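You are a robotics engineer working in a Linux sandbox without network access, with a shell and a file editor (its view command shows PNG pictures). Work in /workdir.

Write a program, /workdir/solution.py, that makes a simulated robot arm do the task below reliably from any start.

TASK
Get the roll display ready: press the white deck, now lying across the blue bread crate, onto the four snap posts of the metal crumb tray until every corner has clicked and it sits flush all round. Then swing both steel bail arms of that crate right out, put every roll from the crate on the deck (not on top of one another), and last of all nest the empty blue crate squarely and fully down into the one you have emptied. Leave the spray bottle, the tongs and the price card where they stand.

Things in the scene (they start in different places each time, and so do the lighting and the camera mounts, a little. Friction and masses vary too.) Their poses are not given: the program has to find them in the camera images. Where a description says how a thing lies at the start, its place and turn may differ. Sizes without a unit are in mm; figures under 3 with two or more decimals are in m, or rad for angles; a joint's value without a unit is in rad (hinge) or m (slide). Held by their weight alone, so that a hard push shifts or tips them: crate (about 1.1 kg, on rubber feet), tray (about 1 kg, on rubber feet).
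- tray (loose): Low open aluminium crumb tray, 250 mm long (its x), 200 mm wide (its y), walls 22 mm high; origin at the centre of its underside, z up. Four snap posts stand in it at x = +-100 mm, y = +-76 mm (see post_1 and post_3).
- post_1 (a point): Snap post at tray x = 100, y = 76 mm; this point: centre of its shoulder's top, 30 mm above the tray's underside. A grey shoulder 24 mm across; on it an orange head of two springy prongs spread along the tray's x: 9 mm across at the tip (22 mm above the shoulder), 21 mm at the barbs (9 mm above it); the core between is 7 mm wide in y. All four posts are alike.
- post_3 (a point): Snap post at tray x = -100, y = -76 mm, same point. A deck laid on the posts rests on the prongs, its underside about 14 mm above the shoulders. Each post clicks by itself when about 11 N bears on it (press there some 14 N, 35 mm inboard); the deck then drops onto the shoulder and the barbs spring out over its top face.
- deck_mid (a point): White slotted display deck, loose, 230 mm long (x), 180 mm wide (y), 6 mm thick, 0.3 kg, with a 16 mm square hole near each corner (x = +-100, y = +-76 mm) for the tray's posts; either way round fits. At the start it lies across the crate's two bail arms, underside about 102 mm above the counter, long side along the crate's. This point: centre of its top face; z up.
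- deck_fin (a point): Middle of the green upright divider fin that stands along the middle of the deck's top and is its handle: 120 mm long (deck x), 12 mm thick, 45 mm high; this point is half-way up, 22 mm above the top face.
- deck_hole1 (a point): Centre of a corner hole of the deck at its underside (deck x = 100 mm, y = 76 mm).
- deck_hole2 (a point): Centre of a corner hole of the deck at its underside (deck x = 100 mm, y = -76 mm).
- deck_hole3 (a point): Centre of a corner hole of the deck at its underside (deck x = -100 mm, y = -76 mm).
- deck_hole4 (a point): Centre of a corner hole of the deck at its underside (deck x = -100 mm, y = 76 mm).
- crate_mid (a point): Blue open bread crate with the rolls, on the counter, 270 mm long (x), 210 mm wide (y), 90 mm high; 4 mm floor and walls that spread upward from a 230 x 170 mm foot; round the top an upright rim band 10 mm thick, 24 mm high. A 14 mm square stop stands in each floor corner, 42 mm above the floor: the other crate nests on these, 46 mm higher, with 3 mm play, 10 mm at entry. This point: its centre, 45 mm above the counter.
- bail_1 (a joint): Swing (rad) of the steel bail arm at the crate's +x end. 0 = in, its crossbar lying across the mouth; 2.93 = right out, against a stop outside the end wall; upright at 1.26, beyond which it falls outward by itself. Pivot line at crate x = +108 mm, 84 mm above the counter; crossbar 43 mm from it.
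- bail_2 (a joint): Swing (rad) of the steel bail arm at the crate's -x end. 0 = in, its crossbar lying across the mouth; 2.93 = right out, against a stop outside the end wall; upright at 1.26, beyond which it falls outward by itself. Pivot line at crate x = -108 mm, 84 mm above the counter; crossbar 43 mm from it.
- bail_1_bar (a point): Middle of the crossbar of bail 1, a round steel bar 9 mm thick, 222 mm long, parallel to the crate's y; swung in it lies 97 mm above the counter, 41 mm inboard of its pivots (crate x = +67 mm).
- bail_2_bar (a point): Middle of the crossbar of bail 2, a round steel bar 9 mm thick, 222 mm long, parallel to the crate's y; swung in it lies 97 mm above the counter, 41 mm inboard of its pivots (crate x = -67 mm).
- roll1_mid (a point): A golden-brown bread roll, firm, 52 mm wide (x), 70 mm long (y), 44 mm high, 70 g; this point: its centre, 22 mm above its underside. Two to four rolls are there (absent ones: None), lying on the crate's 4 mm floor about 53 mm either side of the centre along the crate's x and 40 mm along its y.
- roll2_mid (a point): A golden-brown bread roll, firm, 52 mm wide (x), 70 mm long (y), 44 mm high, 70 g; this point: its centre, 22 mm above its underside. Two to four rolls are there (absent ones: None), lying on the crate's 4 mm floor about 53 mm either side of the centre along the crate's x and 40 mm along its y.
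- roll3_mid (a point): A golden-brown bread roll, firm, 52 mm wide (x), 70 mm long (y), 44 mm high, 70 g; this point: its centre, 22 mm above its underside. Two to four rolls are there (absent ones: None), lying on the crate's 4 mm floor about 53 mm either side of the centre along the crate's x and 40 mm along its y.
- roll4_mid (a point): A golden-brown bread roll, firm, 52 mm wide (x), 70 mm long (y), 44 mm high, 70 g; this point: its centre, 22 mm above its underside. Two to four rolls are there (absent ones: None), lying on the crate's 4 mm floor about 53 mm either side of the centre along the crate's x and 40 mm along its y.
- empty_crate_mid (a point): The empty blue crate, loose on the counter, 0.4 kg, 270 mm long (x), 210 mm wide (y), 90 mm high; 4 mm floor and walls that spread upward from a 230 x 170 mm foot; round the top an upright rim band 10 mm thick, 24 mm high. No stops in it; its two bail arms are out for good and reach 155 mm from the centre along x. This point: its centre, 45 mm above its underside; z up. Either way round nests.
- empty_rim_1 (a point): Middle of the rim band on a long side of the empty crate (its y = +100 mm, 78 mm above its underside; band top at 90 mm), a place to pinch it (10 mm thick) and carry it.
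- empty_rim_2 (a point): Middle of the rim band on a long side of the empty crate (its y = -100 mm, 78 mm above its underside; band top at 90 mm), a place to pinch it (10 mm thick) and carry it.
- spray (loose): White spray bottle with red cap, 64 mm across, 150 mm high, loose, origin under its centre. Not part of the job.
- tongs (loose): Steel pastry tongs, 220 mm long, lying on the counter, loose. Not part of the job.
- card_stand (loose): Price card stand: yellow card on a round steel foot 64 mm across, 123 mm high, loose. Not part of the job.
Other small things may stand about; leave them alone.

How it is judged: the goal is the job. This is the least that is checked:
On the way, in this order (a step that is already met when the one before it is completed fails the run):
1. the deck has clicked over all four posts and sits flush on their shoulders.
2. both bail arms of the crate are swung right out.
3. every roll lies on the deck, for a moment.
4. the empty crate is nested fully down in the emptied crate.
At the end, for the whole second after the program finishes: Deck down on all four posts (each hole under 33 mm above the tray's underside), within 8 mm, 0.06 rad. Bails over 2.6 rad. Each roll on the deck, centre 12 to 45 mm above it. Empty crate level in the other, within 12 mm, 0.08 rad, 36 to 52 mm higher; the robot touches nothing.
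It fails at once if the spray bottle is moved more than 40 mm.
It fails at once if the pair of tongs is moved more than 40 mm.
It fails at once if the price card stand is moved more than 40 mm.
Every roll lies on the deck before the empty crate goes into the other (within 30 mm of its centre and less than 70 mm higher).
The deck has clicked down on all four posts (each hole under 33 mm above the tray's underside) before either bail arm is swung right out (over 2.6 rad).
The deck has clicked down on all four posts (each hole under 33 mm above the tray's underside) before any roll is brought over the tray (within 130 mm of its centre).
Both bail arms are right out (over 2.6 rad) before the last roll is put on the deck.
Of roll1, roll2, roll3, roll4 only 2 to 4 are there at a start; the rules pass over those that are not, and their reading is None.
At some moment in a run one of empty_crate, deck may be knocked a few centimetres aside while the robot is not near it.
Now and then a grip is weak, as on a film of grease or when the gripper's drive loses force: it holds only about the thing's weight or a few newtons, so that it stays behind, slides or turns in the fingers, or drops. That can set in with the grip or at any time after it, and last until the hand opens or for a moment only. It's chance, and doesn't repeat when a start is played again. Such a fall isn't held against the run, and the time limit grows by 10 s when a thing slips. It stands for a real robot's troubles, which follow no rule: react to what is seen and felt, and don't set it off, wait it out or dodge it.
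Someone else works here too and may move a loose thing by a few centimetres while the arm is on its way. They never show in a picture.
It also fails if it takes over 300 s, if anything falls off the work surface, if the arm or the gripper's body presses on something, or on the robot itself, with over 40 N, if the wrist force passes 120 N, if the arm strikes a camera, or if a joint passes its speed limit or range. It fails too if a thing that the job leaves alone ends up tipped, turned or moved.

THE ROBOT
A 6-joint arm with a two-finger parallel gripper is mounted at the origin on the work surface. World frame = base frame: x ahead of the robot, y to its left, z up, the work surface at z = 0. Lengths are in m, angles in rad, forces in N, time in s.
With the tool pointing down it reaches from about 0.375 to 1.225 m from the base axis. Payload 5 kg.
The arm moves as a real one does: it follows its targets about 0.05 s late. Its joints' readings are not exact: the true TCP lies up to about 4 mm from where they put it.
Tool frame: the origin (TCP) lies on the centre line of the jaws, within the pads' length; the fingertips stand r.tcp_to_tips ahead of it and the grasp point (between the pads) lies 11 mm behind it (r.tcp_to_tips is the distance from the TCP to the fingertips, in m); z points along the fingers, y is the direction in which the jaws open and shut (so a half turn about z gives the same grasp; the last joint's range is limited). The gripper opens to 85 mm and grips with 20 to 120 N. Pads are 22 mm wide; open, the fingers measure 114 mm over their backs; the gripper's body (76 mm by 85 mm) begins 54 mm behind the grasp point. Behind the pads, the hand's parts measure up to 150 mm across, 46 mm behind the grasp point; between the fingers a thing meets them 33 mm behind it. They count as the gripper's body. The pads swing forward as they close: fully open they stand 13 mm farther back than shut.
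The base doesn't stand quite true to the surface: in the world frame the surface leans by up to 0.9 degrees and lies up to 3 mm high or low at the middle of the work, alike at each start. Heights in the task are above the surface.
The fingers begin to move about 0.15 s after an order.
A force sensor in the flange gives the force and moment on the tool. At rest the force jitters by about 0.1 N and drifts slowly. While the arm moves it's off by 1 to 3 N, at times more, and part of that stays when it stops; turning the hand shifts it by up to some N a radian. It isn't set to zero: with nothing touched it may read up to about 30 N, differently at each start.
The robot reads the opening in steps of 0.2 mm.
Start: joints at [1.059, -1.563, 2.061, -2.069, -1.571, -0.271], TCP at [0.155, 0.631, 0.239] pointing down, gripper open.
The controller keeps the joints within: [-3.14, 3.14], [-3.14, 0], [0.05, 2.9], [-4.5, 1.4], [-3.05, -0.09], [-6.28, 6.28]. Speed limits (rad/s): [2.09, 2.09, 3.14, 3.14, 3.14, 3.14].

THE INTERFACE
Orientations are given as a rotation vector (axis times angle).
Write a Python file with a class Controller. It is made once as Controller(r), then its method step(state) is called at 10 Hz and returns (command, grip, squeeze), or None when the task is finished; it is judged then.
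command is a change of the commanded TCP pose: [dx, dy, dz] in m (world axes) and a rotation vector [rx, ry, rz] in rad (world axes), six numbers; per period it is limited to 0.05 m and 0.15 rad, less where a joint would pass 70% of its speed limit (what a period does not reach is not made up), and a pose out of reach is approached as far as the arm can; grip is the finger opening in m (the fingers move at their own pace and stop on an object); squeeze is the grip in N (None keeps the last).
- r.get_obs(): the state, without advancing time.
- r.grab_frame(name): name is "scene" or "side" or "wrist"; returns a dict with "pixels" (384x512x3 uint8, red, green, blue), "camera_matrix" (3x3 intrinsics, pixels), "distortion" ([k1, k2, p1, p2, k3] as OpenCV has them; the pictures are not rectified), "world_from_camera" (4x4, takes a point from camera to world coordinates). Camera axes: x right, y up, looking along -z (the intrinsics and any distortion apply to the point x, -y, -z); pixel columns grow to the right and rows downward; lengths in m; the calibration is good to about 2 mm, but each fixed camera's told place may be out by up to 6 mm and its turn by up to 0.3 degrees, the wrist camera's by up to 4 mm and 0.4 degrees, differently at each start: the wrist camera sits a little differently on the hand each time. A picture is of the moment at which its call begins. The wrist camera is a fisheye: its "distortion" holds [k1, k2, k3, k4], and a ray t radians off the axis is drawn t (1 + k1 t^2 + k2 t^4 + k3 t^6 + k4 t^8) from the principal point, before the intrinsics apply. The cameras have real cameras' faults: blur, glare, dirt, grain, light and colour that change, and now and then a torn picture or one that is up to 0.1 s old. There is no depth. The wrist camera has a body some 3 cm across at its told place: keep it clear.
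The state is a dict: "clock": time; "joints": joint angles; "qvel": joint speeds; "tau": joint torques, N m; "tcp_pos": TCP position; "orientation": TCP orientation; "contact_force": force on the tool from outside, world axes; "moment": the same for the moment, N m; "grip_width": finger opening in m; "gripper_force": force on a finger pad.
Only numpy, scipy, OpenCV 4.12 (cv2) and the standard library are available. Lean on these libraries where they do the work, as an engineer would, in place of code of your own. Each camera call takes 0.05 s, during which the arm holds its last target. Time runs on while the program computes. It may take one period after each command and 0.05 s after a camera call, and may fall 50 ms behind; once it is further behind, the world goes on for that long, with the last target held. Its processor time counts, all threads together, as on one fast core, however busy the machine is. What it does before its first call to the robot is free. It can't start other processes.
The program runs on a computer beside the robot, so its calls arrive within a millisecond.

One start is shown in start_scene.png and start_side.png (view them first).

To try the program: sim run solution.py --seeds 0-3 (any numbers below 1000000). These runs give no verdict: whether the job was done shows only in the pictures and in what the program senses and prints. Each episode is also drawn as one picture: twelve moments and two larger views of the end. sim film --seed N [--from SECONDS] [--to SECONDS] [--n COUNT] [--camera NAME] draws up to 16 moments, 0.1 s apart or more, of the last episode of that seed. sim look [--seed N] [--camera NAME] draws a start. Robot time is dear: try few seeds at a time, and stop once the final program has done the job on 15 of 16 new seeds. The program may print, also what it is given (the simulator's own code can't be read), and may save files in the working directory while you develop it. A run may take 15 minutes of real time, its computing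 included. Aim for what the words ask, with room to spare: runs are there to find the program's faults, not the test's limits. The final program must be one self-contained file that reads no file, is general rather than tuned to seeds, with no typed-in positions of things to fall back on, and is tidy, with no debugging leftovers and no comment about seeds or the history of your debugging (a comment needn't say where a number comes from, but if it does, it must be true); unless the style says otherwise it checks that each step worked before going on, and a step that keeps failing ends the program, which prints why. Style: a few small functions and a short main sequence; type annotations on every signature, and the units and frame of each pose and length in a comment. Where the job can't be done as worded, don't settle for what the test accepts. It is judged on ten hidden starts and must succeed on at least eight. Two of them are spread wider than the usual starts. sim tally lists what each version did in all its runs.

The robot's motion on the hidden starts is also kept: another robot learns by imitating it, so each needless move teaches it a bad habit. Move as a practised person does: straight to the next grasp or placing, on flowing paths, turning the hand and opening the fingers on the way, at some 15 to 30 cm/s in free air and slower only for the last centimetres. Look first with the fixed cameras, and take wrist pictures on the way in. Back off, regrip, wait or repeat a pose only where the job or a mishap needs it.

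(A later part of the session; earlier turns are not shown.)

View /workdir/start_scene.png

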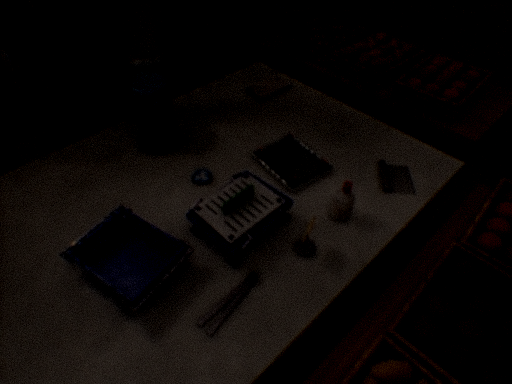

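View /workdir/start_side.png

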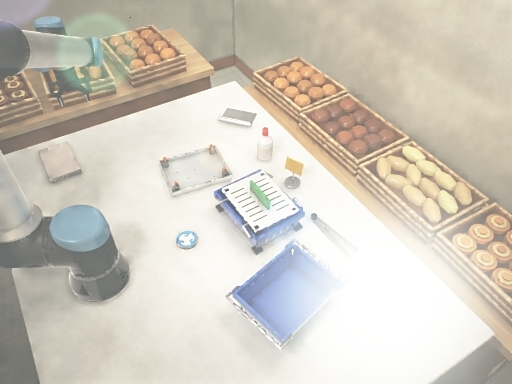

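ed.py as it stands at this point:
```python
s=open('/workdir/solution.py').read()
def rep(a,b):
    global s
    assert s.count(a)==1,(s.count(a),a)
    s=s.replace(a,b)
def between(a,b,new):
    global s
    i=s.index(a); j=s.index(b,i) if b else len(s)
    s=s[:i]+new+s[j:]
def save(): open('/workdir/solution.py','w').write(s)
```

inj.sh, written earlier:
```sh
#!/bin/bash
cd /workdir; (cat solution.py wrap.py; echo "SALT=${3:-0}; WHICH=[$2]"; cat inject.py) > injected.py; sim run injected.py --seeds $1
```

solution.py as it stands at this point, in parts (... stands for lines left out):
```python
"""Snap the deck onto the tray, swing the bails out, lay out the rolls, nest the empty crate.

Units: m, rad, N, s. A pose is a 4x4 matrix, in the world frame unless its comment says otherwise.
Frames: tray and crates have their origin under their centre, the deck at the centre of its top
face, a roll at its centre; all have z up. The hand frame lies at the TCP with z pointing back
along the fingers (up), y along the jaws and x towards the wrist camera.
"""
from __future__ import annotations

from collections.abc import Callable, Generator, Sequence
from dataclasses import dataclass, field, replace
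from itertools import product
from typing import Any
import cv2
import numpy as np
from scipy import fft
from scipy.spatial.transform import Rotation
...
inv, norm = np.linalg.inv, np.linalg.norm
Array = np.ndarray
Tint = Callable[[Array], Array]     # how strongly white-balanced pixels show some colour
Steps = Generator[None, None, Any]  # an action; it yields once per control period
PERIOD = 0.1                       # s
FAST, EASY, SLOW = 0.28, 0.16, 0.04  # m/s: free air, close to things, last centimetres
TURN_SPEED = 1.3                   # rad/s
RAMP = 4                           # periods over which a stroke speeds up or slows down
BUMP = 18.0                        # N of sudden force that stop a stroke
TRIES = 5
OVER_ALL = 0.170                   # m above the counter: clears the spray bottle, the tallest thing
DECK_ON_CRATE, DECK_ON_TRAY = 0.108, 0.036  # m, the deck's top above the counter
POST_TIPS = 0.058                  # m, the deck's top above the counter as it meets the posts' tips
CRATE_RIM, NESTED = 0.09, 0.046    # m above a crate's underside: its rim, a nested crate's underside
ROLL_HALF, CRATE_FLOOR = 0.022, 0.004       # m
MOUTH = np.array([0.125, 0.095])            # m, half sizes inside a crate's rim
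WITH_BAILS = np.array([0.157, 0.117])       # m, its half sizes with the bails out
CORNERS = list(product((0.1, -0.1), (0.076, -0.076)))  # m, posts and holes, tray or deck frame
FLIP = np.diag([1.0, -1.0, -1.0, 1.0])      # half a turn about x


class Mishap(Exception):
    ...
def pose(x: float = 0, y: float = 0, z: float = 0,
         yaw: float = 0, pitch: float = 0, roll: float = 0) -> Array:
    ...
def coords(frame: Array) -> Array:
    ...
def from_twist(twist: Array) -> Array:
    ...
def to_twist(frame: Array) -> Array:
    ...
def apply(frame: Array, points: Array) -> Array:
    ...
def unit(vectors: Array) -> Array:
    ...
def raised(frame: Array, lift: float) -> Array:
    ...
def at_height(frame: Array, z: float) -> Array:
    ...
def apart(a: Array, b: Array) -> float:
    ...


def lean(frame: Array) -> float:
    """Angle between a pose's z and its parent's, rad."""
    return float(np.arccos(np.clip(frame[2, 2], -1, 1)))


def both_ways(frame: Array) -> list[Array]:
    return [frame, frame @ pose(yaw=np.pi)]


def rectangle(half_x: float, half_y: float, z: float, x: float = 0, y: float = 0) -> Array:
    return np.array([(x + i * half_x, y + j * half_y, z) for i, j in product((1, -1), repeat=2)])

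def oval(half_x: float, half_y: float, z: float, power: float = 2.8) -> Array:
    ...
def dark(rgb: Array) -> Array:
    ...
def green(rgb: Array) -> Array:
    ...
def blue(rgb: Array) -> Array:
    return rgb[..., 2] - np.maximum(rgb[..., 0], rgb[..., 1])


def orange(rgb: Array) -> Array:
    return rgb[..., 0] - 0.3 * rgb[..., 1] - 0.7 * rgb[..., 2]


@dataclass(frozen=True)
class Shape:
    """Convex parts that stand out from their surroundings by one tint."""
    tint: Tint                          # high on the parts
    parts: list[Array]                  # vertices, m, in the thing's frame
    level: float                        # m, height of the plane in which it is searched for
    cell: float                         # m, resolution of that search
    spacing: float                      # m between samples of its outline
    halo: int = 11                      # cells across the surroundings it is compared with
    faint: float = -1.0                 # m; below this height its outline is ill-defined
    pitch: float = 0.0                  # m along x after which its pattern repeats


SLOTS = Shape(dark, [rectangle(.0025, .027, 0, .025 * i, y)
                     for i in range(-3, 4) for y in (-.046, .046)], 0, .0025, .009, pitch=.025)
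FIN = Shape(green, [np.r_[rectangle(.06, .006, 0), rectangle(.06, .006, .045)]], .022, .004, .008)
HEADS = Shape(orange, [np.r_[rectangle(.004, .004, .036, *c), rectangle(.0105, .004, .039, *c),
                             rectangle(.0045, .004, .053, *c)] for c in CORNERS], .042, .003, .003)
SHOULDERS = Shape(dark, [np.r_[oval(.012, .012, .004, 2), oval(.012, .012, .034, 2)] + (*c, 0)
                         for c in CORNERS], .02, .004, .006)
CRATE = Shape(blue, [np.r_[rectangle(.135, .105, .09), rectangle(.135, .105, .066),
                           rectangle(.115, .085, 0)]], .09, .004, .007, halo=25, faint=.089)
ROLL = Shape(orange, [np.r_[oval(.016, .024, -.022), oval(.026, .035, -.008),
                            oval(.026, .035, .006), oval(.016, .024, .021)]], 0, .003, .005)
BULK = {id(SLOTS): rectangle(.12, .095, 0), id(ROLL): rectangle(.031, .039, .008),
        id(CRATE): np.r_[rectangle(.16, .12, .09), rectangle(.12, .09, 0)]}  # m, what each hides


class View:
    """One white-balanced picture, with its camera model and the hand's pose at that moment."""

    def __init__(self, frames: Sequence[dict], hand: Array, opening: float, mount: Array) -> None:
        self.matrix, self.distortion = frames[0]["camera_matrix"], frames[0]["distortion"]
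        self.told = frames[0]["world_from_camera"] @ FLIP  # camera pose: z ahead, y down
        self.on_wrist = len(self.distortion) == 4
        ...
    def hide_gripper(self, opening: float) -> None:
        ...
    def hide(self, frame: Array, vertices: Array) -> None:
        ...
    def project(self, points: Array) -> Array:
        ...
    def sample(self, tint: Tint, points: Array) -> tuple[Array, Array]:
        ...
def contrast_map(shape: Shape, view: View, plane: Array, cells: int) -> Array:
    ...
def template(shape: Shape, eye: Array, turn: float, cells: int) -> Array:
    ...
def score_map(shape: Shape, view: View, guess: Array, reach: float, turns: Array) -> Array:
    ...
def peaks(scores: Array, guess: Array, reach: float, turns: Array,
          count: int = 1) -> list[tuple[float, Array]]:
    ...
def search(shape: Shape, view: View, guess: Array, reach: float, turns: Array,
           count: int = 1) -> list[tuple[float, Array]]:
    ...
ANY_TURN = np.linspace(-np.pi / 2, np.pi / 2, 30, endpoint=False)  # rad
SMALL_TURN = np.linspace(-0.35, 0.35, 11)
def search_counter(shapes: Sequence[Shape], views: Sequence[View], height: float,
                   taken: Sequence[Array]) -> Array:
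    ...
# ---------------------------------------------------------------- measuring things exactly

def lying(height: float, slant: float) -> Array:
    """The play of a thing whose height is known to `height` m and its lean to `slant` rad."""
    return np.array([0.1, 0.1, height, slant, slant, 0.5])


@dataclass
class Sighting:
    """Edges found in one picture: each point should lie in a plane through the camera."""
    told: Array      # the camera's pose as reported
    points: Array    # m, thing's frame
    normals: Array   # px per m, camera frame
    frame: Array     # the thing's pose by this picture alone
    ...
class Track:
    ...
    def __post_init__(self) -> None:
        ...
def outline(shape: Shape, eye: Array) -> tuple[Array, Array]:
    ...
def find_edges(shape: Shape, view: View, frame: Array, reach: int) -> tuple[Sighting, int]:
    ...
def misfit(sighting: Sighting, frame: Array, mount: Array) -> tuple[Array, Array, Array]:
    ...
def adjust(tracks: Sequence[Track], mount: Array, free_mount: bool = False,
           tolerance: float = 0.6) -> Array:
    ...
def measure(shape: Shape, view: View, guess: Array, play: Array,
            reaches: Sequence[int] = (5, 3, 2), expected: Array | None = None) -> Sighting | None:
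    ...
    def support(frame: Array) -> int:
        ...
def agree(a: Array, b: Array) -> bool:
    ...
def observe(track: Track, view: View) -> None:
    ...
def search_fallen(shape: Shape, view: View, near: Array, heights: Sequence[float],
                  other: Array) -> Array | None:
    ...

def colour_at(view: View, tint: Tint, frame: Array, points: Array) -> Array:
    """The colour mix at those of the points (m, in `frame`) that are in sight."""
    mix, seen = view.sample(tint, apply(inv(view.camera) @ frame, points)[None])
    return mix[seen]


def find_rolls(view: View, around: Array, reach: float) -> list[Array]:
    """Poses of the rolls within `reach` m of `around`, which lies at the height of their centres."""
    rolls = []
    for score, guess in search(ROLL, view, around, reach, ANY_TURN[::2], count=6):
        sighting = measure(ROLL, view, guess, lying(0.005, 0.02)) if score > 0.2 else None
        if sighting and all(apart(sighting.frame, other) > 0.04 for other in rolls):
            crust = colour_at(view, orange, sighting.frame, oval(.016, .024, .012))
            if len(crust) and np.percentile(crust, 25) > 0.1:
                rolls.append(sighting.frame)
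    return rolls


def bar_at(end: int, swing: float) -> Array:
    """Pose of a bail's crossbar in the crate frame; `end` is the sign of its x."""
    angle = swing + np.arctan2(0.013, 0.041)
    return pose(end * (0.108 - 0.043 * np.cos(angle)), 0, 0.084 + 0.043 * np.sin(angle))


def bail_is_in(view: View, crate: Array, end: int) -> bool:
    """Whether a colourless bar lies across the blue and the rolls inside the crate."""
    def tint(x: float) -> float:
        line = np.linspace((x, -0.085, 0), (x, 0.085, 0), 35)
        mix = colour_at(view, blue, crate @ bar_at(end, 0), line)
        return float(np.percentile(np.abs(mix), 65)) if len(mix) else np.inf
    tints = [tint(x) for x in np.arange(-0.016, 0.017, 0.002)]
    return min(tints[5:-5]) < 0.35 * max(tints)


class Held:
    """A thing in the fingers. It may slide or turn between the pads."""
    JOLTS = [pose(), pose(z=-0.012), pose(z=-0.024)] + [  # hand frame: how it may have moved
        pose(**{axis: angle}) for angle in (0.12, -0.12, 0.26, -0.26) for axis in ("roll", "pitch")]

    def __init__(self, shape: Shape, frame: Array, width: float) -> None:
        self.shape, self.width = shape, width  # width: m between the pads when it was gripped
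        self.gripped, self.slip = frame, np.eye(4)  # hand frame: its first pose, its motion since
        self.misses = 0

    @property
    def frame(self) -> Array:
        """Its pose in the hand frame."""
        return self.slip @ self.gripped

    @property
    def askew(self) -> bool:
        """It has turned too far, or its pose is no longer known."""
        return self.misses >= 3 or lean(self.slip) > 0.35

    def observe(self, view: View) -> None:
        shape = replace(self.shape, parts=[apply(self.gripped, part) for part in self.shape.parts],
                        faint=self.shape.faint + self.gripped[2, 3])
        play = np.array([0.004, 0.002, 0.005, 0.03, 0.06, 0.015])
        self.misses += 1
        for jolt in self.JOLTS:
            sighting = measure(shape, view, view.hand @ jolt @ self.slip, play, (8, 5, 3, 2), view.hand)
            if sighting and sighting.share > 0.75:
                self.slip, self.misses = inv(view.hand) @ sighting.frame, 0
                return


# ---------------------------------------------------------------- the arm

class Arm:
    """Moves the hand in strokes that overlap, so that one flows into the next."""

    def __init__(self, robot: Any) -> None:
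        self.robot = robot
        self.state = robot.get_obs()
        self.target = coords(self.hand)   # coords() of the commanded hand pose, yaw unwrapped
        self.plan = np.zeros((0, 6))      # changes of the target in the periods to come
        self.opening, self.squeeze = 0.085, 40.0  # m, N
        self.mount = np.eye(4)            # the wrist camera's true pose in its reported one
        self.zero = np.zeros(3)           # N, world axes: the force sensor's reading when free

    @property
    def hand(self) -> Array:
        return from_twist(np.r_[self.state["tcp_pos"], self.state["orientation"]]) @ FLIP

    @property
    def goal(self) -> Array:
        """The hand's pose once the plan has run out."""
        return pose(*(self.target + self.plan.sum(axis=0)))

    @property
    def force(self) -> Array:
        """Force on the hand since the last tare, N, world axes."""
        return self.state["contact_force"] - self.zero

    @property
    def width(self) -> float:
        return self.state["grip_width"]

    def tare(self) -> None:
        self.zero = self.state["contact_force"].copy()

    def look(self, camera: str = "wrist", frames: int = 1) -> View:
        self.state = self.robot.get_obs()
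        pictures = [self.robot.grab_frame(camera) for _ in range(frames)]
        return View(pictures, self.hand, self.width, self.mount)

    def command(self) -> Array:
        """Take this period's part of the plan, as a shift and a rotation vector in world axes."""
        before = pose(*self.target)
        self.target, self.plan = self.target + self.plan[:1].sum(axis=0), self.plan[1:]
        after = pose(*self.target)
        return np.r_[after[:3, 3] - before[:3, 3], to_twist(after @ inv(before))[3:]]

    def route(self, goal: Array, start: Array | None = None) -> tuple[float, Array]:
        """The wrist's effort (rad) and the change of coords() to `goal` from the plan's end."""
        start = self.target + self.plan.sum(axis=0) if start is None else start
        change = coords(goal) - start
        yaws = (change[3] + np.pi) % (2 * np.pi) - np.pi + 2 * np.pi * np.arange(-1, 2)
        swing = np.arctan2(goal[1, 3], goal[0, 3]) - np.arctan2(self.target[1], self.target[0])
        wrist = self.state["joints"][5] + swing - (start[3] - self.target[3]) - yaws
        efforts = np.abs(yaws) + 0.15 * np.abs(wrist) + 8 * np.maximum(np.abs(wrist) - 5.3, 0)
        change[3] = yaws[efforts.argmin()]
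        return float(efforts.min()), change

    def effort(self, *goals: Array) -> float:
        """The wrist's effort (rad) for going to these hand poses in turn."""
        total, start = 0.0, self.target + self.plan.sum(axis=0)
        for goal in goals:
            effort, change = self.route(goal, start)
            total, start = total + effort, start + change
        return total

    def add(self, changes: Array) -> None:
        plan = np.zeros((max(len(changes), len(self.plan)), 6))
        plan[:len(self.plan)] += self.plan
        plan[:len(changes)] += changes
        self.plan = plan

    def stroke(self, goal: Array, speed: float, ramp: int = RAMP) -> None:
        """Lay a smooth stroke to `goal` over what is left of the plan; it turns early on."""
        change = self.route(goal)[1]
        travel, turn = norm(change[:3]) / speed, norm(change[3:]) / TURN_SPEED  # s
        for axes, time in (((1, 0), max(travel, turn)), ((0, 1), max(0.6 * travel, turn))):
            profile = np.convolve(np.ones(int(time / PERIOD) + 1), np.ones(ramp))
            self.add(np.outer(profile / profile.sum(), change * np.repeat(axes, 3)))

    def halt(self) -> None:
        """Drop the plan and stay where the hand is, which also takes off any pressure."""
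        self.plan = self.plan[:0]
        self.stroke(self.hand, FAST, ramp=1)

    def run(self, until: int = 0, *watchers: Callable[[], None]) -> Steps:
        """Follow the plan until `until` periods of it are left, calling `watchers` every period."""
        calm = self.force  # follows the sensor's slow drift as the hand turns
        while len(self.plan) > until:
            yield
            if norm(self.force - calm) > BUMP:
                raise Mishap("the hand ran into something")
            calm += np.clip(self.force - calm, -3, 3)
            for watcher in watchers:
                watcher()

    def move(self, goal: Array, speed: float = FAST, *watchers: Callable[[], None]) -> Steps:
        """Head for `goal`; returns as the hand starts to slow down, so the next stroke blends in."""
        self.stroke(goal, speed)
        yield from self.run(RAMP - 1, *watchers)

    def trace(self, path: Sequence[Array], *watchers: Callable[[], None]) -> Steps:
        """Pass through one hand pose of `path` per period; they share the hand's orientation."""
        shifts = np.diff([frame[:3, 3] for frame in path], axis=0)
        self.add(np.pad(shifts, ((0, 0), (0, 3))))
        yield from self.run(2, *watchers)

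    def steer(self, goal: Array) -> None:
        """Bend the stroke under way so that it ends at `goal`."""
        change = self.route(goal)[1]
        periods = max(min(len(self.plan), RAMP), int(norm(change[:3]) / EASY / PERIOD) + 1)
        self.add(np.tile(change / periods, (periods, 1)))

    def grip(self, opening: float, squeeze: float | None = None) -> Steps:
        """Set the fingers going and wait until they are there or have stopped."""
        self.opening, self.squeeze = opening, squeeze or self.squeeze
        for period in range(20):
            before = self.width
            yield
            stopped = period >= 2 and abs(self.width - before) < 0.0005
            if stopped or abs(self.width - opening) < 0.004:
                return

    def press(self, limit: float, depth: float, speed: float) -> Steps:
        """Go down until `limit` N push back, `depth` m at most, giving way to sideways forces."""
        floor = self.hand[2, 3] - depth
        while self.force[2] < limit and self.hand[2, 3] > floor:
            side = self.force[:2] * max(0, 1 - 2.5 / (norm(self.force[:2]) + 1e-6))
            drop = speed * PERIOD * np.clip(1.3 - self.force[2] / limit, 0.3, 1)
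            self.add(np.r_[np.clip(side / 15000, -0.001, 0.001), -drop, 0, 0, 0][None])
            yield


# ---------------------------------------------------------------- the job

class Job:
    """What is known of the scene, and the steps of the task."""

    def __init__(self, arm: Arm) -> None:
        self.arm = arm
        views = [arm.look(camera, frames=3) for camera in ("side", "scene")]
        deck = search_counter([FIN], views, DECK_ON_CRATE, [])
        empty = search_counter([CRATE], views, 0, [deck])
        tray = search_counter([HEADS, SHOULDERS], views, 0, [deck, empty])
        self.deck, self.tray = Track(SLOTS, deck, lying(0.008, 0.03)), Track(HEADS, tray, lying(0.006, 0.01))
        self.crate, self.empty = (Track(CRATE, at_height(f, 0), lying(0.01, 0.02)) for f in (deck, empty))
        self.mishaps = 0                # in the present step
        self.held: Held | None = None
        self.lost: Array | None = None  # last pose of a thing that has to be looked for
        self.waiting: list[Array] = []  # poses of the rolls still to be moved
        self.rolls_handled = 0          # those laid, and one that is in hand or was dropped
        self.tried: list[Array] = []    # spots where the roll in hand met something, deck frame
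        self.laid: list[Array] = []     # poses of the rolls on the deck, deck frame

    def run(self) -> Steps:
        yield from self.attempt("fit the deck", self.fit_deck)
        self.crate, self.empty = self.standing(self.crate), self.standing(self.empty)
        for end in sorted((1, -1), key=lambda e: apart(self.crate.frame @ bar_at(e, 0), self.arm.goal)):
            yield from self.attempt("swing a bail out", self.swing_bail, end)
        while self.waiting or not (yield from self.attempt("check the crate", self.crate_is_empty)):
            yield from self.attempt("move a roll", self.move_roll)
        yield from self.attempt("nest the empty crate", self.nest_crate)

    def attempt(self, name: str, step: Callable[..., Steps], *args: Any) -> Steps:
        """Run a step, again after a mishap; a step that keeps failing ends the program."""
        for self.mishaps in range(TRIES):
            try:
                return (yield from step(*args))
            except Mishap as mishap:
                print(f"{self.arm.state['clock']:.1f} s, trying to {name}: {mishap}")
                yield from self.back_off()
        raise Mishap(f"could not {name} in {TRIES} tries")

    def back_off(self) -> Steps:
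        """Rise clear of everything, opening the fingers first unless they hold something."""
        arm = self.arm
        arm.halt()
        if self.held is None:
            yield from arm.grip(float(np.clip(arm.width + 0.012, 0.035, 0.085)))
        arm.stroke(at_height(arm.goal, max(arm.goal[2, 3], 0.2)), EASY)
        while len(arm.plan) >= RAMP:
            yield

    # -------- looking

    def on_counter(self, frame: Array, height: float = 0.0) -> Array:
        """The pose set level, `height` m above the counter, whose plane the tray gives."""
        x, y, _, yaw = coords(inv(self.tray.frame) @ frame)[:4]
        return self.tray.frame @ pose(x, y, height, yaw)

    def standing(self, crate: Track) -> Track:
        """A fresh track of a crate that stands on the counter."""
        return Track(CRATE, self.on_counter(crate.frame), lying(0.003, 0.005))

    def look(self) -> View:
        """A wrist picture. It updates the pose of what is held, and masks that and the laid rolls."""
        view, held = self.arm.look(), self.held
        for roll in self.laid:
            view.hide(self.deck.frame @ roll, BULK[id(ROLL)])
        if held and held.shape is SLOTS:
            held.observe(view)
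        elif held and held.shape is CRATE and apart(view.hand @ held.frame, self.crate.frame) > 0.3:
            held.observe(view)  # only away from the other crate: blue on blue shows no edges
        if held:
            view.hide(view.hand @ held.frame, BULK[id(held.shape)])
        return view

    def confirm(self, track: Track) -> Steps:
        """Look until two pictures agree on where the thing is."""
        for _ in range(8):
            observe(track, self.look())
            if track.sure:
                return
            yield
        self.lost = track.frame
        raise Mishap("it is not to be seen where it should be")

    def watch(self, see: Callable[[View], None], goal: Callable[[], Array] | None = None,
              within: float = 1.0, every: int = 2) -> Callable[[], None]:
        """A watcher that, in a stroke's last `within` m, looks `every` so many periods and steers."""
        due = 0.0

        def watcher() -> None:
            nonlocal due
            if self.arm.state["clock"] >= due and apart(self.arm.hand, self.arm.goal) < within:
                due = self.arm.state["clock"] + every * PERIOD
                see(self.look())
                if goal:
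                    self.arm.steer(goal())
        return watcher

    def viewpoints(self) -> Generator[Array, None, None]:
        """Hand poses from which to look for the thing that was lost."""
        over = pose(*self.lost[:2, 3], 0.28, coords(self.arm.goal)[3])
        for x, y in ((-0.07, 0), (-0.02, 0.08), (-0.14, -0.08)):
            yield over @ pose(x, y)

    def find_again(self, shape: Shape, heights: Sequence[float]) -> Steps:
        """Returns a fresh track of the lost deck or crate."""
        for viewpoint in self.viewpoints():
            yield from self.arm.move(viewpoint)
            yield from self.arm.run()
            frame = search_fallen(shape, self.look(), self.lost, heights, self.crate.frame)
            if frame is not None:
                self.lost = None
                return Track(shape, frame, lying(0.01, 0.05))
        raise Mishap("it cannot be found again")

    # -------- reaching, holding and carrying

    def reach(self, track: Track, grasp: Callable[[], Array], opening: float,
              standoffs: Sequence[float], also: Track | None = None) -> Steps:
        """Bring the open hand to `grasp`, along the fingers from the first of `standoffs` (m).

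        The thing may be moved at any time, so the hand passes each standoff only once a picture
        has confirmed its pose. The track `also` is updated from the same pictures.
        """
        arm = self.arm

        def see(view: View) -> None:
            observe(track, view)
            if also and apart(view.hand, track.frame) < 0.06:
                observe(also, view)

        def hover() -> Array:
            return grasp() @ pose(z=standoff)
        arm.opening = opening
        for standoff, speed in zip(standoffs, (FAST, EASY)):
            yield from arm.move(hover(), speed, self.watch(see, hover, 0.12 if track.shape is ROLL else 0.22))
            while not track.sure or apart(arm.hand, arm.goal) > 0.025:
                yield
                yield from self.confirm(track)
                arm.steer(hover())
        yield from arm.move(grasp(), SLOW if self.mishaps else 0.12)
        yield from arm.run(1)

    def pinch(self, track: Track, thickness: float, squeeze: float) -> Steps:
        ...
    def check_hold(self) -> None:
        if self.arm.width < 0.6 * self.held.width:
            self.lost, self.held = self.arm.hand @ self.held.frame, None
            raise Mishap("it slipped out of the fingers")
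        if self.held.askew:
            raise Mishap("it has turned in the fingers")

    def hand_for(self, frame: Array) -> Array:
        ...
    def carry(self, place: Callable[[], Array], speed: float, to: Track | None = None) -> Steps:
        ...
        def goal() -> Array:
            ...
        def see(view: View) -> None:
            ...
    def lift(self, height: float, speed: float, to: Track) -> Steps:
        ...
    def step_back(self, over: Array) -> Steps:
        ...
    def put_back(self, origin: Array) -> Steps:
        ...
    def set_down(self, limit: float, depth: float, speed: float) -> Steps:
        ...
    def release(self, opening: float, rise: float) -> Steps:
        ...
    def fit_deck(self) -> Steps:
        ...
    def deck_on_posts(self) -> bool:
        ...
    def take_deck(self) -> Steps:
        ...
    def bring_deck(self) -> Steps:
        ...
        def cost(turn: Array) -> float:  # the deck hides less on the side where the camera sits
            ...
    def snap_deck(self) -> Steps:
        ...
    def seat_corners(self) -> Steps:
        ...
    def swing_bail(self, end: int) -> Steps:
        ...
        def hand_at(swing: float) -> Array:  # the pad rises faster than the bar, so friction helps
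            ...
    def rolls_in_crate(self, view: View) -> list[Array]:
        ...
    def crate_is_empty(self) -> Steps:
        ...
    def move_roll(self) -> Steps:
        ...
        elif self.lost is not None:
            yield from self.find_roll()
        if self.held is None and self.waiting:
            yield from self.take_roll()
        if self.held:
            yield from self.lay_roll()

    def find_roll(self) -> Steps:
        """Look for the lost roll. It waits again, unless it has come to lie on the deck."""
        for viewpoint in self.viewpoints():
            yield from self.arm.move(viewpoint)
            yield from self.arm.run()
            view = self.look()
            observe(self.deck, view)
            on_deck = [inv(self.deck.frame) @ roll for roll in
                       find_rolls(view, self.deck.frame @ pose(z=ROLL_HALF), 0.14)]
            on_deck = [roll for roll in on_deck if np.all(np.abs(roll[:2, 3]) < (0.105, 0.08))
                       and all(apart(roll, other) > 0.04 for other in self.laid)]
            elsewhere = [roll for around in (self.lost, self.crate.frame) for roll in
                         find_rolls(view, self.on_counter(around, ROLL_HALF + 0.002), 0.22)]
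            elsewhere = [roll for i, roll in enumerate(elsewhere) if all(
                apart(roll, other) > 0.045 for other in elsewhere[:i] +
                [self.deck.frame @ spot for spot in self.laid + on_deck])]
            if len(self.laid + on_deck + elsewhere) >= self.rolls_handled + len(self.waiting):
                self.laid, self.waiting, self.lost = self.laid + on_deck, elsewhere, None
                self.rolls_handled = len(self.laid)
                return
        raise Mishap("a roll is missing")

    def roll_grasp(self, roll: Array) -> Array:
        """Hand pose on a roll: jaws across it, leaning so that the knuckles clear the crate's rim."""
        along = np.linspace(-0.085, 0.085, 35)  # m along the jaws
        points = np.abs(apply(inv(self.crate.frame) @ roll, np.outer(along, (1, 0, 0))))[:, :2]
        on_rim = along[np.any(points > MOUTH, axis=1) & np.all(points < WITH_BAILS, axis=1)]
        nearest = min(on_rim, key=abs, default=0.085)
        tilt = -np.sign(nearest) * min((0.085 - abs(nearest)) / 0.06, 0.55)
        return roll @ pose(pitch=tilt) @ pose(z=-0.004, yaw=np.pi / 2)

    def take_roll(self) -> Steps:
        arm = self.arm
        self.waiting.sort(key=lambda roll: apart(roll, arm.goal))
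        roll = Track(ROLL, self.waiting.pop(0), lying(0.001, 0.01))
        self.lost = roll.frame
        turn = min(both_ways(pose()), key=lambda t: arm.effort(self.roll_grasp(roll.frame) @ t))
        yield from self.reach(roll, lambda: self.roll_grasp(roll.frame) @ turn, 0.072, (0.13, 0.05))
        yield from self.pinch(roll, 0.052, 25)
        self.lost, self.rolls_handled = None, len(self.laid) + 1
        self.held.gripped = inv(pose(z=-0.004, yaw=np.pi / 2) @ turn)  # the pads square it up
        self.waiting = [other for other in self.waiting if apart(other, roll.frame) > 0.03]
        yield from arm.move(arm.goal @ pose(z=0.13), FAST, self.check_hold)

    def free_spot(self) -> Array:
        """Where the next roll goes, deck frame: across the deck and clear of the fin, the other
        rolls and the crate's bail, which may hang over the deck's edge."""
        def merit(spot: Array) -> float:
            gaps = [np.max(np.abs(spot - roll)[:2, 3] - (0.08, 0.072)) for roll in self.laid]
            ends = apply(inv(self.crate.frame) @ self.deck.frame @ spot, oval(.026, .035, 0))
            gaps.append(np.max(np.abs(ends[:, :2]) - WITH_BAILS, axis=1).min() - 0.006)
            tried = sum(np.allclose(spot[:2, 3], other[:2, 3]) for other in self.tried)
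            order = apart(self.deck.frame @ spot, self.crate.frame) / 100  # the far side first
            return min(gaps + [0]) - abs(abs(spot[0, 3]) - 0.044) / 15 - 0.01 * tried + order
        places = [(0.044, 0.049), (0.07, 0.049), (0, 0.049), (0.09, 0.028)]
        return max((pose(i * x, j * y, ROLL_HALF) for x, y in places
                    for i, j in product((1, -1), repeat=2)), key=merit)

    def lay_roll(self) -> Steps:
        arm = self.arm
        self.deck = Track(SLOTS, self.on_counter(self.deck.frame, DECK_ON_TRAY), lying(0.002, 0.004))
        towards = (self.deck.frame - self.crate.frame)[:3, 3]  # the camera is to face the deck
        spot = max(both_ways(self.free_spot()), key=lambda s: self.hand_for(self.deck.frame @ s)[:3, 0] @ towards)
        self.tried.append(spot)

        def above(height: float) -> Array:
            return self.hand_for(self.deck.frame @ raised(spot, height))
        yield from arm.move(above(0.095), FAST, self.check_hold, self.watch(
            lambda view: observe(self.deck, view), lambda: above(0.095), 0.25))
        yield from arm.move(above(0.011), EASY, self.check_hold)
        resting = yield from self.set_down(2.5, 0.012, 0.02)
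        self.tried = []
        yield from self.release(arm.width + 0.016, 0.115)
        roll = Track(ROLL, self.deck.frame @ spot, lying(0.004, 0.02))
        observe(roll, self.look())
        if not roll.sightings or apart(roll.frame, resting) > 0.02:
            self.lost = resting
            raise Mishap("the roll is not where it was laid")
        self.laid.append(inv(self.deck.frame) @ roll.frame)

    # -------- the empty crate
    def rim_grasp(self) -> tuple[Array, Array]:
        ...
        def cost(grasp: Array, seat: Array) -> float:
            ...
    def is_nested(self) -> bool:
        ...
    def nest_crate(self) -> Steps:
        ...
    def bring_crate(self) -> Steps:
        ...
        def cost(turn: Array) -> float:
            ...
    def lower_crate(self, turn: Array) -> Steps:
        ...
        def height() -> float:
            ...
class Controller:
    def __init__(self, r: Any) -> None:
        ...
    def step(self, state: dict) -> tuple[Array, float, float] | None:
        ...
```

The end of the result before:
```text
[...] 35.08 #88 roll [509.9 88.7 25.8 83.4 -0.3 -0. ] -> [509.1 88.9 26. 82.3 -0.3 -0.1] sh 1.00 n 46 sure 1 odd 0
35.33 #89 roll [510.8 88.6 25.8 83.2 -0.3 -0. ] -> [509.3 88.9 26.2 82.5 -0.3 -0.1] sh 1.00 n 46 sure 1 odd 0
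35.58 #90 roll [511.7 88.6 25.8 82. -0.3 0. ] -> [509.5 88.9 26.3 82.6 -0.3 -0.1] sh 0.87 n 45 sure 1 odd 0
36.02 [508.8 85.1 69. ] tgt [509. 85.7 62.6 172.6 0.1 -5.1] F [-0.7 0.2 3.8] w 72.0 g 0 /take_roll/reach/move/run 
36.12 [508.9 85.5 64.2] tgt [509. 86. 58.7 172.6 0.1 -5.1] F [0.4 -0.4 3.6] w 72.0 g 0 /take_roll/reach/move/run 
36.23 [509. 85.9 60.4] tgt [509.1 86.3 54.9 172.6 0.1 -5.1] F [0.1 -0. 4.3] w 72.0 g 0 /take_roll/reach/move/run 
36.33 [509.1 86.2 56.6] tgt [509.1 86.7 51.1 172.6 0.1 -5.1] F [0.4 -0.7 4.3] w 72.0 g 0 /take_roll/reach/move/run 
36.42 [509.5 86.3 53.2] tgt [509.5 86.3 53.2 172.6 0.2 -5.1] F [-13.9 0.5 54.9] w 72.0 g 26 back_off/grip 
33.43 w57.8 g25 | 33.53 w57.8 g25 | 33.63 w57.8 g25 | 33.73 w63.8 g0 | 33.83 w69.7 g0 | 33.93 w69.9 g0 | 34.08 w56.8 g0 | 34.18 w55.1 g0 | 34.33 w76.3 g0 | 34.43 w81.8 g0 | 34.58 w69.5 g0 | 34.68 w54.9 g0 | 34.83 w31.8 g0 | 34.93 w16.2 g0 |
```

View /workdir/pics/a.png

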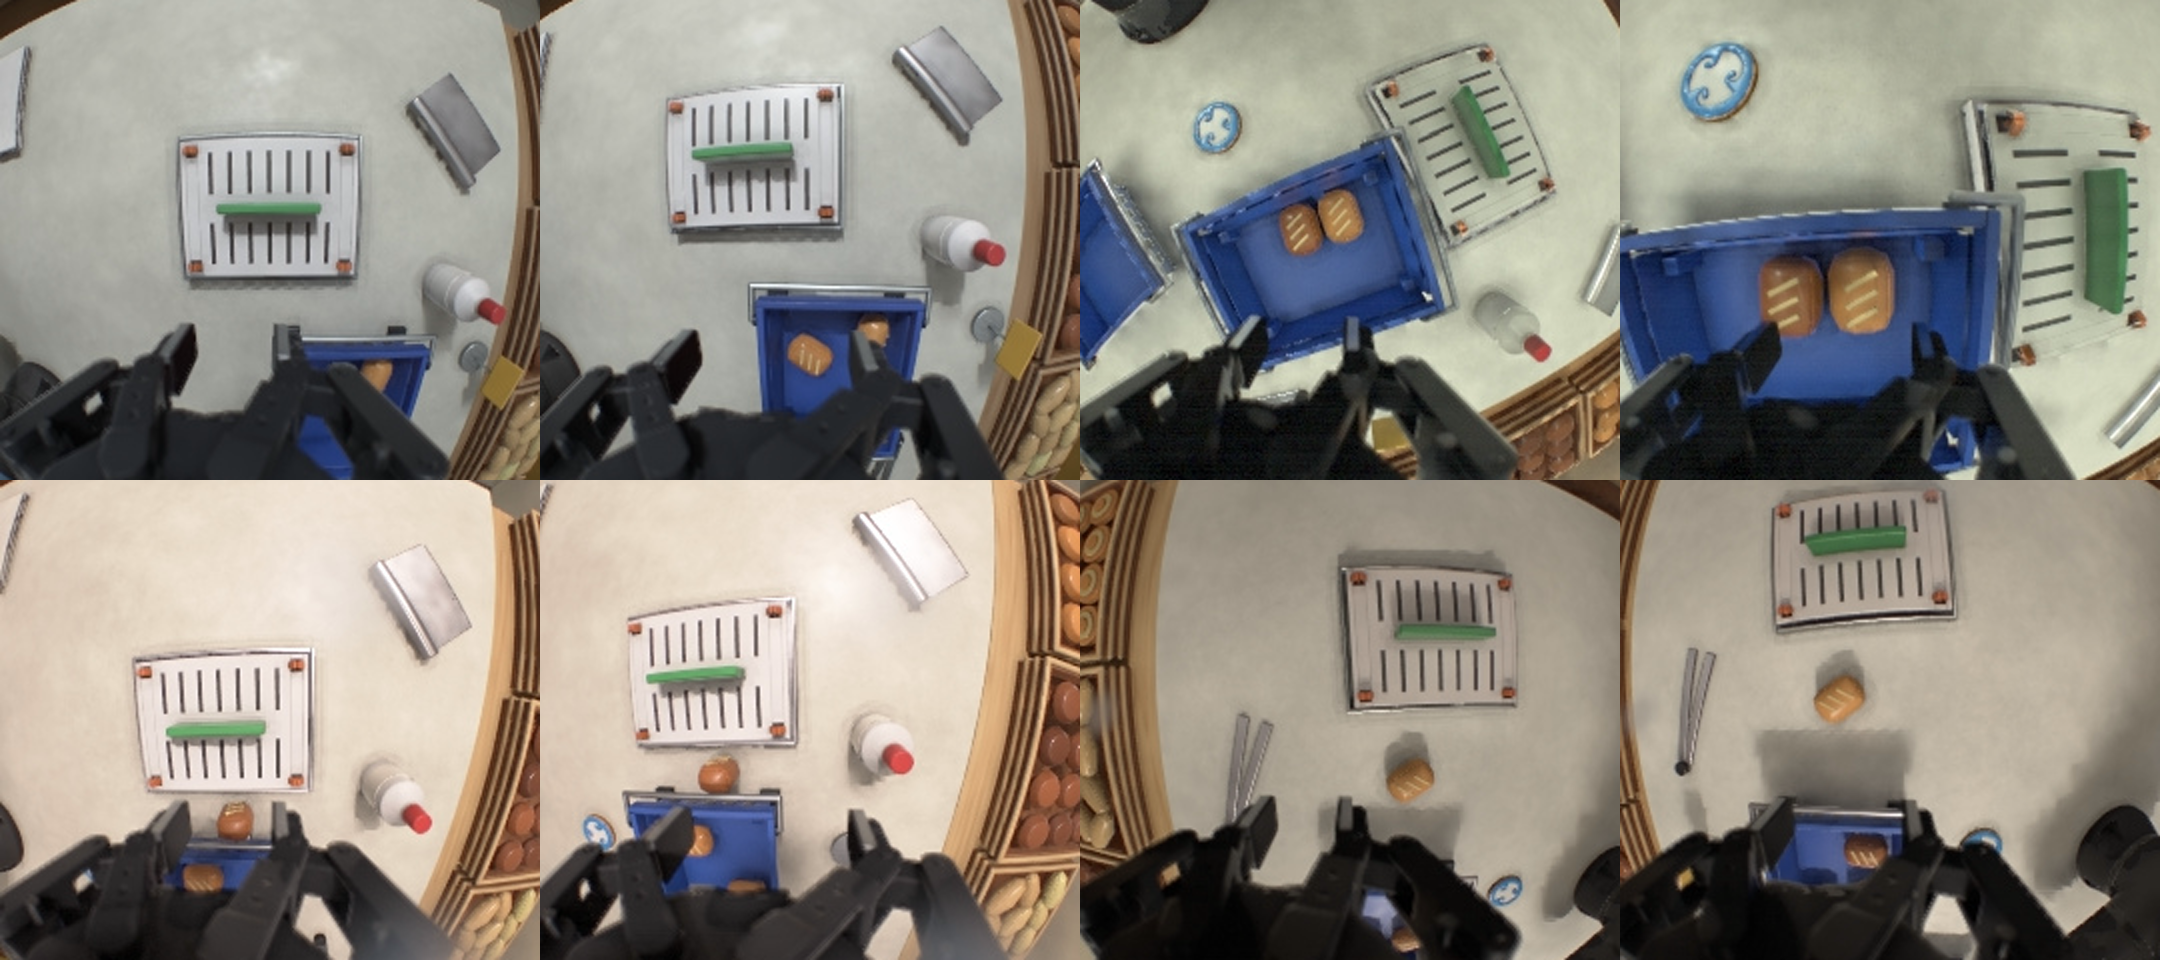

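```bash
cd /workdir; python3 - <<'E'
from ed import *
between("ROLL = Shape","class View",'''ROLLS = [Shape(orange, [np.r_[oval(.62 * x, .68 * y, -z), oval(x, y, -.36 * z), oval(x, y, .28 * z),
                              oval(.62 * x, .68 * y, .96 * z)] + (0, 0, z)], z, .003, .005)
         for x, y, z in ((.026, .035, .022), (.022, .035, .026), (.022, .026, .035))]
ROLL = ROLLS[0]  # the right way up; the others have fallen on their side or their end


''')
rep("@dataclass(frozen=True)\nclass Shape","@dataclass(frozen=True, eq=False)\nclass Shape")
rep("tray and crates have their origin under their centre, the deck at the centre of its top\nface, a roll at its centre; all have z up.","tray, crates and rolls have their origin under their centre, the deck at the centre of its\ntop face; all have z up.")
rep("ROLL_HALF, CRATE_FLOOR = 0.022, 0.004       # m","CRATE_FLOOR = 0.004                # m thick")
between("def find_rolls","def bar_at",'''def find_rolls(view: View, floor: Array, reach: float) -> list[Track]:
    """The rolls that lie on the x-y plane of `floor`, within `reach` m of its origin."""
    def merit(fit: tuple[Shape, Sighting]) -> float:
        errors = misfit(fit[1], fit[1].frame, inv(view.told) @ view.camera)[0]
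        return fit[1].share - 0.3 * np.abs(errors).mean() + 0.08 * (fit[0] is ROLL)

    rolls, play = [], lying(0.002, 0.01)
    for score, guess in search(ROLL, view, floor, reach, ANY_TURN[::2], count=7):
        fits = [(shape, measure(shape, view, guess, play)) for shape in ROLLS if score > 0.2]
        shape, best = max((fit for fit in fits if fit[1]), key=merit, default=(None, None))
        if best and all(apart(best.frame, other.frame) > 0.035 for other in rolls):
            crust = colour_at(view, orange, best.frame, oval(.014, .018, 1.5 * shape.level))
            if len(crust) and np.percentile(crust, 25) > 0.1:
                rolls.append(Track(shape, best.frame, play))
    return rolls


''')
rep("view.hide(self.deck.frame @ roll, BULK[id(ROLL)])","view.hide(self.deck.frame @ roll, rectangle(.031, .039, .03))")
rep("            view.hide(view.hand @ held.frame, BULK[id(held.shape)])","""            bulk = {SLOTS: rectangle(.12, .095, 0), CRATE: rectangle(*WITH_BAILS, CRATE_RIM)}
            view.hide(view.hand @ held.frame, bulk.get(held.shape, rectangle(.031, .039, .03)))""")
rep("0.12 if track.shape is ROLL else 0.22","0.12 if track.shape in ROLLS else 0.22")
rep("< 0.6 * self.held.width","< 0.75 * self.held.width")
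rep("self.waiting: list[Array] = []  # poses of the rolls still to be moved","self.waiting: list[Track] = []  # the rolls still to be moved")
rep("        self.rolls_handled = 0          # those laid, and one that is in hand or was dropped\n","        self.rolls = 0                  # how many there were when one was last lifted\n")
between("    def viewpoints","    # -------- reaching",'''    def look_from_above(self, spot: Array) -> Steps:
        """Returns a picture taken with the camera high over `spot`."""
        yield from self.arm.move(pose(*spot[:2, 3], 0.28, coords(self.arm.goal)[3]) @ pose(x=-0.09))
        yield from self.arm.run()
        return self.look()

    def find_again(self, shape: Shape, heights: Sequence[float]) -> Steps:
        """Returns a fresh track of the lost deck or crate."""
        for x, y in ((0, 0), (0.08, 0.08), (-0.08, -0.08)):
            near = pose(x, y) @ self.lost
            frame = search_fallen(shape, (yield from self.look_from_above(near)), near, heights, self.crate.frame)
            if frame is not None:
                self.lost = None
                return Track(shape, frame, lying(0.01, 0.05))
        raise Mishap("it cannot be found again")

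''')
rep("""list[Array]:
        return find_rolls(view, self.crate.frame @ pose(z=CRATE_FLOOR + ROLL_HALF), 0.1)""","""list[Track]:
        return find_rolls(view, self.on_counter(self.crate.frame, CRATE_FLOOR), 0.1)""")
between("    def find_roll(","    def free_spot",'''    def find_roll(self) -> Steps:
        """Take stock of the rolls after one was lost: in the crate, then around it and on the deck."""
        between = (self.crate.frame + self.deck.frame) / 2
        for spot in (self.crate.frame, between, self.deck.frame):
            view = yield from self.look_from_above(spot)
            if spot is self.crate.frame:
                observe(self.crate, view)
                self.waiting = self.rolls_in_crate(view)
            observe(self.deck, view)
            for roll in find_rolls(view, self.deck.frame, 0.1):
                place = inv(self.deck.frame) @ roll.frame
                if np.all(np.abs(place[:2, 3]) < (0.105, 0.08)) and all(apart(place, p) > 0.04 for p in self.laid):
                    self.laid.append(place)
            for roll in find_rolls(view, self.on_counter(between), 0.3):
                known = [other.frame for other in self.waiting] + [self.deck.frame @ p for p in self.laid]
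                if all(apart(roll.frame, other) > 0.045 for other in known):
                    self.waiting.append(roll)
            if len(self.waiting) + len(self.laid) >= self.rolls:
                self.lost = None
                return
        raise Mishap("a roll is missing")

    def roll_grasp(self, roll: Track) -> Array:
        """Hand pose on a roll: jaws across it, leaning so that the knuckles clear the crate's rim."""
        along = np.linspace(-0.085, 0.085, 35)  # m along the jaws
        points = np.abs(apply(inv(self.crate.frame) @ roll.frame, np.outer(along, (1, 0, 0))))[:, :2]
        on_rim = along[np.any(points > MOUTH, axis=1) & np.all(points < WITH_BAILS, axis=1)]
        nearest = min(on_rim, key=abs, default=0.085)
        tilt = -np.sign(nearest) * min((0.085 - abs(nearest)) / 0.06, 0.55)
        return roll.frame @ pose(z=roll.shape.level, pitch=tilt) @ pose(z=-0.004, yaw=np.pi / 2)

    def crowded_side(self, roll: Track) -> float:
        """The sign of the roll's x on which another roll leaves no room for a finger, or 0."""
        others = [(inv(roll.frame) @ other.frame)[:2, 3] for other in self.waiting if other is not roll]
        return float(np.sign(sum(x for x, y in others if abs(x) < 0.08 and abs(y) < 0.045)))

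    def take_roll(self) -> Steps:
        arm = self.arm
        roll = min(self.waiting, key=lambda r: apart(r.frame, arm.goal) + abs(self.crowded_side(r)))
        self.lost, side = roll.frame, self.crowded_side(roll)
        width = np.ptp(roll.shape.parts[0][:, 0])
        turn = min(both_ways(pose()), key=lambda t: arm.effort(self.roll_grasp(roll) @ t))
        entry = pose(0, 0.011 * side, 0.022 * abs(side))  # a finger in the groove between two rolls
        yield from self.reach(roll, lambda: self.roll_grasp(roll) @ entry @ turn, width + 0.02,
                              (0.13, 0.028 + roll.shape.level))
        if side:  # the finger's back wedges the neighbour aside
            yield from arm.move(self.roll_grasp(roll) @ pose(z=0.012) @ turn, SLOW)
            yield from arm.move(self.roll_grasp(roll) @ turn, SLOW)
            yield from arm.run(1)
        yield from self.pinch(roll, width, 25)
        self.held.gripped = inv(pose(z=roll.shape.level - 0.004, yaw=np.pi / 2) @ turn)  # squared by the pads
        self.waiting = [other for other in self.waiting if apart(other.frame, roll.frame) > 0.03]
        self.lost, self.rolls = None, len(self.laid) + len(self.waiting) + 1
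        yield from arm.move(arm.goal @ pose(z=0.13), FAST, self.check_hold)

''')
rep("pose(i * x, j * y, ROLL_HALF)","pose(i * x, j * y)")
rep("""        yield from self.release(arm.width + 0.016, 0.115)
        roll = Track(ROLL, self.deck.frame @ spot, lying(0.004, 0.02))
        observe(roll, self.look())
        if not roll.sightings or apart(roll.frame, resting) > 0.02:
            self.lost = resting
            raise Mishap("the roll is not where it was laid")
        self.laid.append(inv(self.deck.frame) @ roll.frame)
""","""        yield from self.release(arm.width + 0.016, 0.115)
        for _ in range(3):
            for roll in find_rolls(self.look(), self.deck.frame @ spot, 0.02):
                self.laid.append(inv(self.deck.frame) @ roll.frame)
                return
            yield
        self.lost = resting
        raise Mishap("the roll is not where it was laid")
""")
rep("@dataclass\nclass Track","@dataclass(eq=False)\nclass Track")
save()
E
grep -n "ROLL_HALF\|BULK" solution.py; time ./inj.sh 130-133 ROLL,CRATE | grep -v "contact\|pressed\|mount"
```

```text
seed 130: ran (42.54 s, 0.69 s of it while the program computed)
  peaks (forces smoothed over 0.04 s; joint_speed as a share of its limit): {'wrist_N': 59.77, 'joint_speed': 0.52}; upsets: ['tray was moved 34 mm at 1.9 s']
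  printed:
    log a7ab
    seated [ 0.0007 -0.0004  0.0367 -0.0001  0.0018 -0.0079]
    23.4 s, trying to move a roll: it slipped out of the fingers
    29.8 INJECT drop at [0.639 0.104 0.153]
    30.2 INJECT drop at [0.589 0.204 0.153]
    31.1 s, trying to move a roll: it slipped out of the fingers
    36.9 s, trying to move a roll: it is not to be seen where it should be
    Traceback (most recent call last):
      File "/workdir/injected.py", line 1230, in step
        try: out=super().step(st)
                 ~~~~~~~~~~~~^^^^
      File "/workdir/injected.py", line 1205, in step
        next(self.steps)
        ~~~~^^^^^^^^^^^^
      File "/workdir/injected.py", line 708, in run
        yield from self.attempt("move a roll", self.move_roll)
      File "/workdir/injected.py", line 715, in attempt
        return (yield from step(*args))
                ^^^^^^^^^^^^^^^^^^^^^^
      File "/workdir/injected.py", line 1024, in move_roll
        yield from self.take_roll()
      File "/workdir/injected.py", line 1071, in take_roll
        yield from self.reach(roll, lambda: self.roll_grasp(roll) @ entry @ turn, width + 0.02,
      File "/workdir/injected.py", line 816, in reach
        yield from arm.move(hover(), speed, self.watch(see, hover, 0.12 if track.shape in ROLLS else 0.22))
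      File "/workdir/injected.py", line 647, in move
        yield from self.run(RAMP - 1, *watchers)
      File "/workdir/injected.py", line 642, in run
        watcher()
        ~~~~~~~^^
      File "/workdir/injected.py", line 775, in watcher
        see(self.look())
        ~~~^^^^^^^^^^^^^
      File "/workdir/injected.py", line 808, in see
        observe(track, view)
        ~~~~~~~^^^^^^^^^^^^^
      File "/workdir/injected.py", line 1225, in observe
    KeyError: 140215761236816
    
seed 131: ran (45.85 s, 0.45 s of it while the program computed)
  peaks (forces smoothed over 0.04 s; joint_speed as a share of its limit): {'wrist_N': 53.84, 'joint_speed': 0.57}
  printed:
    log 5a27
    seated [ 0.0012  0.      0.0373  3.1414 -0.0005  0.0032]
    22.5 INJECT drop at [0.51  0.086 0.053]
    23.1 s, trying to move a roll: it slipped out of the fingers
    31.5 INJECT drop at [0.527 0.272 0.152]
    32.2 s, trying to move a roll: it slipped out of the fingers
    Traceback (most recent call last):
      File "/workdir/injected.py", line 1230, in step
        try: out=super().step(st)
                 ~~~~~~~~~~~~^^^^
      File "/workdir/injected.py", line 1205, in step
        next(self.steps)
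        ~~~~^^^^^^^^^^^^
      File "/workdir/injected.py", line 708, in run
        yield from self.attempt("move a roll", self.move_roll)
      File "/workdir/injected.py", line 715, in attempt
        return (yield from step(*args))
                ^^^^^^^^^^^^^^^^^^^^^^
      File "/workdir/injected.py", line 1024, in move_roll
        yield from self.take_roll()
      File "/workdir/injected.py", line 1071, in take_roll
        yield from self.reach(roll, lambda: self.roll_grasp(roll) @ entry @ turn, width + 0.02,
      File "/workdir/injected.py", line 816, in reach
        yield from arm.move(hover(), speed, self.watch(see, hover, 0.12 if track.shape in ROLLS else 0.22))
      File "/workdir/injected.py", line 647, in move
        yield from self.run(RAMP - 1, *watchers)
      File "/workdir/injected.py", line 642, in run
        watcher()
        ~~~~~~~^^
      File "/workdir/injected.py", line 775, in watcher
        see(self.look())
        ~~~^^^^^^^^^^^^^
      File "/workdir/injected.py", line 808, in see
        observe(track, view)
        ~~~~~~~^^^^^^^^^^^^^
      File "/workdir/injected.py", line 1225, in observe
    KeyError: 139812847104848
    
seed 132: ran (67.51 s, 0.81 s of it while the program computed)
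  peaks (forces smoothed over 0.04 s; joint_speed as a share of its limit): {'wrist_N': 59.3, 'joint_speed': 0.52}
  printed:
    log 4815
    seated [ 0.0009 -0.0001  0.0366 -0.0014  0.0006  0.0028]
    24.0 INJECT drop at [0.567 0.233 0.153]
    24.7 s, trying to move a roll: it slipped out of the fingers
    33.3 INJECT drop at [0.58  0.058 0.154]
    34.0 s, trying to move a roll: it slipped out of the fingers
    46.8 s, trying to move a roll: it is not to be seen where it should be
    51.6 s, trying to move a roll: it is not to be seen where it should be
    56.3 s, trying to move a roll: it is not to be seen where it should be
    61.0 s, trying to move a roll: it is not to be seen where it should be
    65.6 s, trying to move a roll: it is not to be seen where it should be
    Stopping: could not move a roll in 5 tries
seed 133: ran (78.79 s, 0.74 s of it while the program computed)
  peaks (forces smoothed over 0.04 s; joint_speed as a share of its limit): {'wrist_N': 114.34, 'joint_speed': 0.55}; upsets: ['tray was moved 21 mm at 8.3 s']
  printed:
    log 0821
    seated [-0.0003 -0.001   0.0368 -0.0006 -0.005  -0.002 ]
    24.2 INJECT drop at [0.578 0.087 0.078]
    24.9 s, trying to move a roll: it slipped out of the fingers
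    31.5 INJECT drop at [ 0.522 -0.093  0.153]
    32.2 s, trying to move a roll: it slipped out of the fingers
    54.2 s, trying to move a roll: the hand ran into something
    59.8 s, trying to move a roll: the hand ran into something
    65.2 s, trying to move a roll: the hand ran into something
    70.7 s, trying to move a roll: the hand ran into something
    76.2 s, trying to move a roll: the hand ran into something
    Stopping: could not move a roll in 5 tries
seed 130 drawn, picture: /workdir/pics/film_77_130.png
seed 131 drawn, picture: /workdir/pics/film_77_131.png
seed 132 drawn, picture: /workdir/pics/film_77_132.png
seed 133 drawn, picture: /workdir/pics/film_77_133.png
4 run

real	3m52.924s
user	0m0.039s
sys	0m0.033s
```

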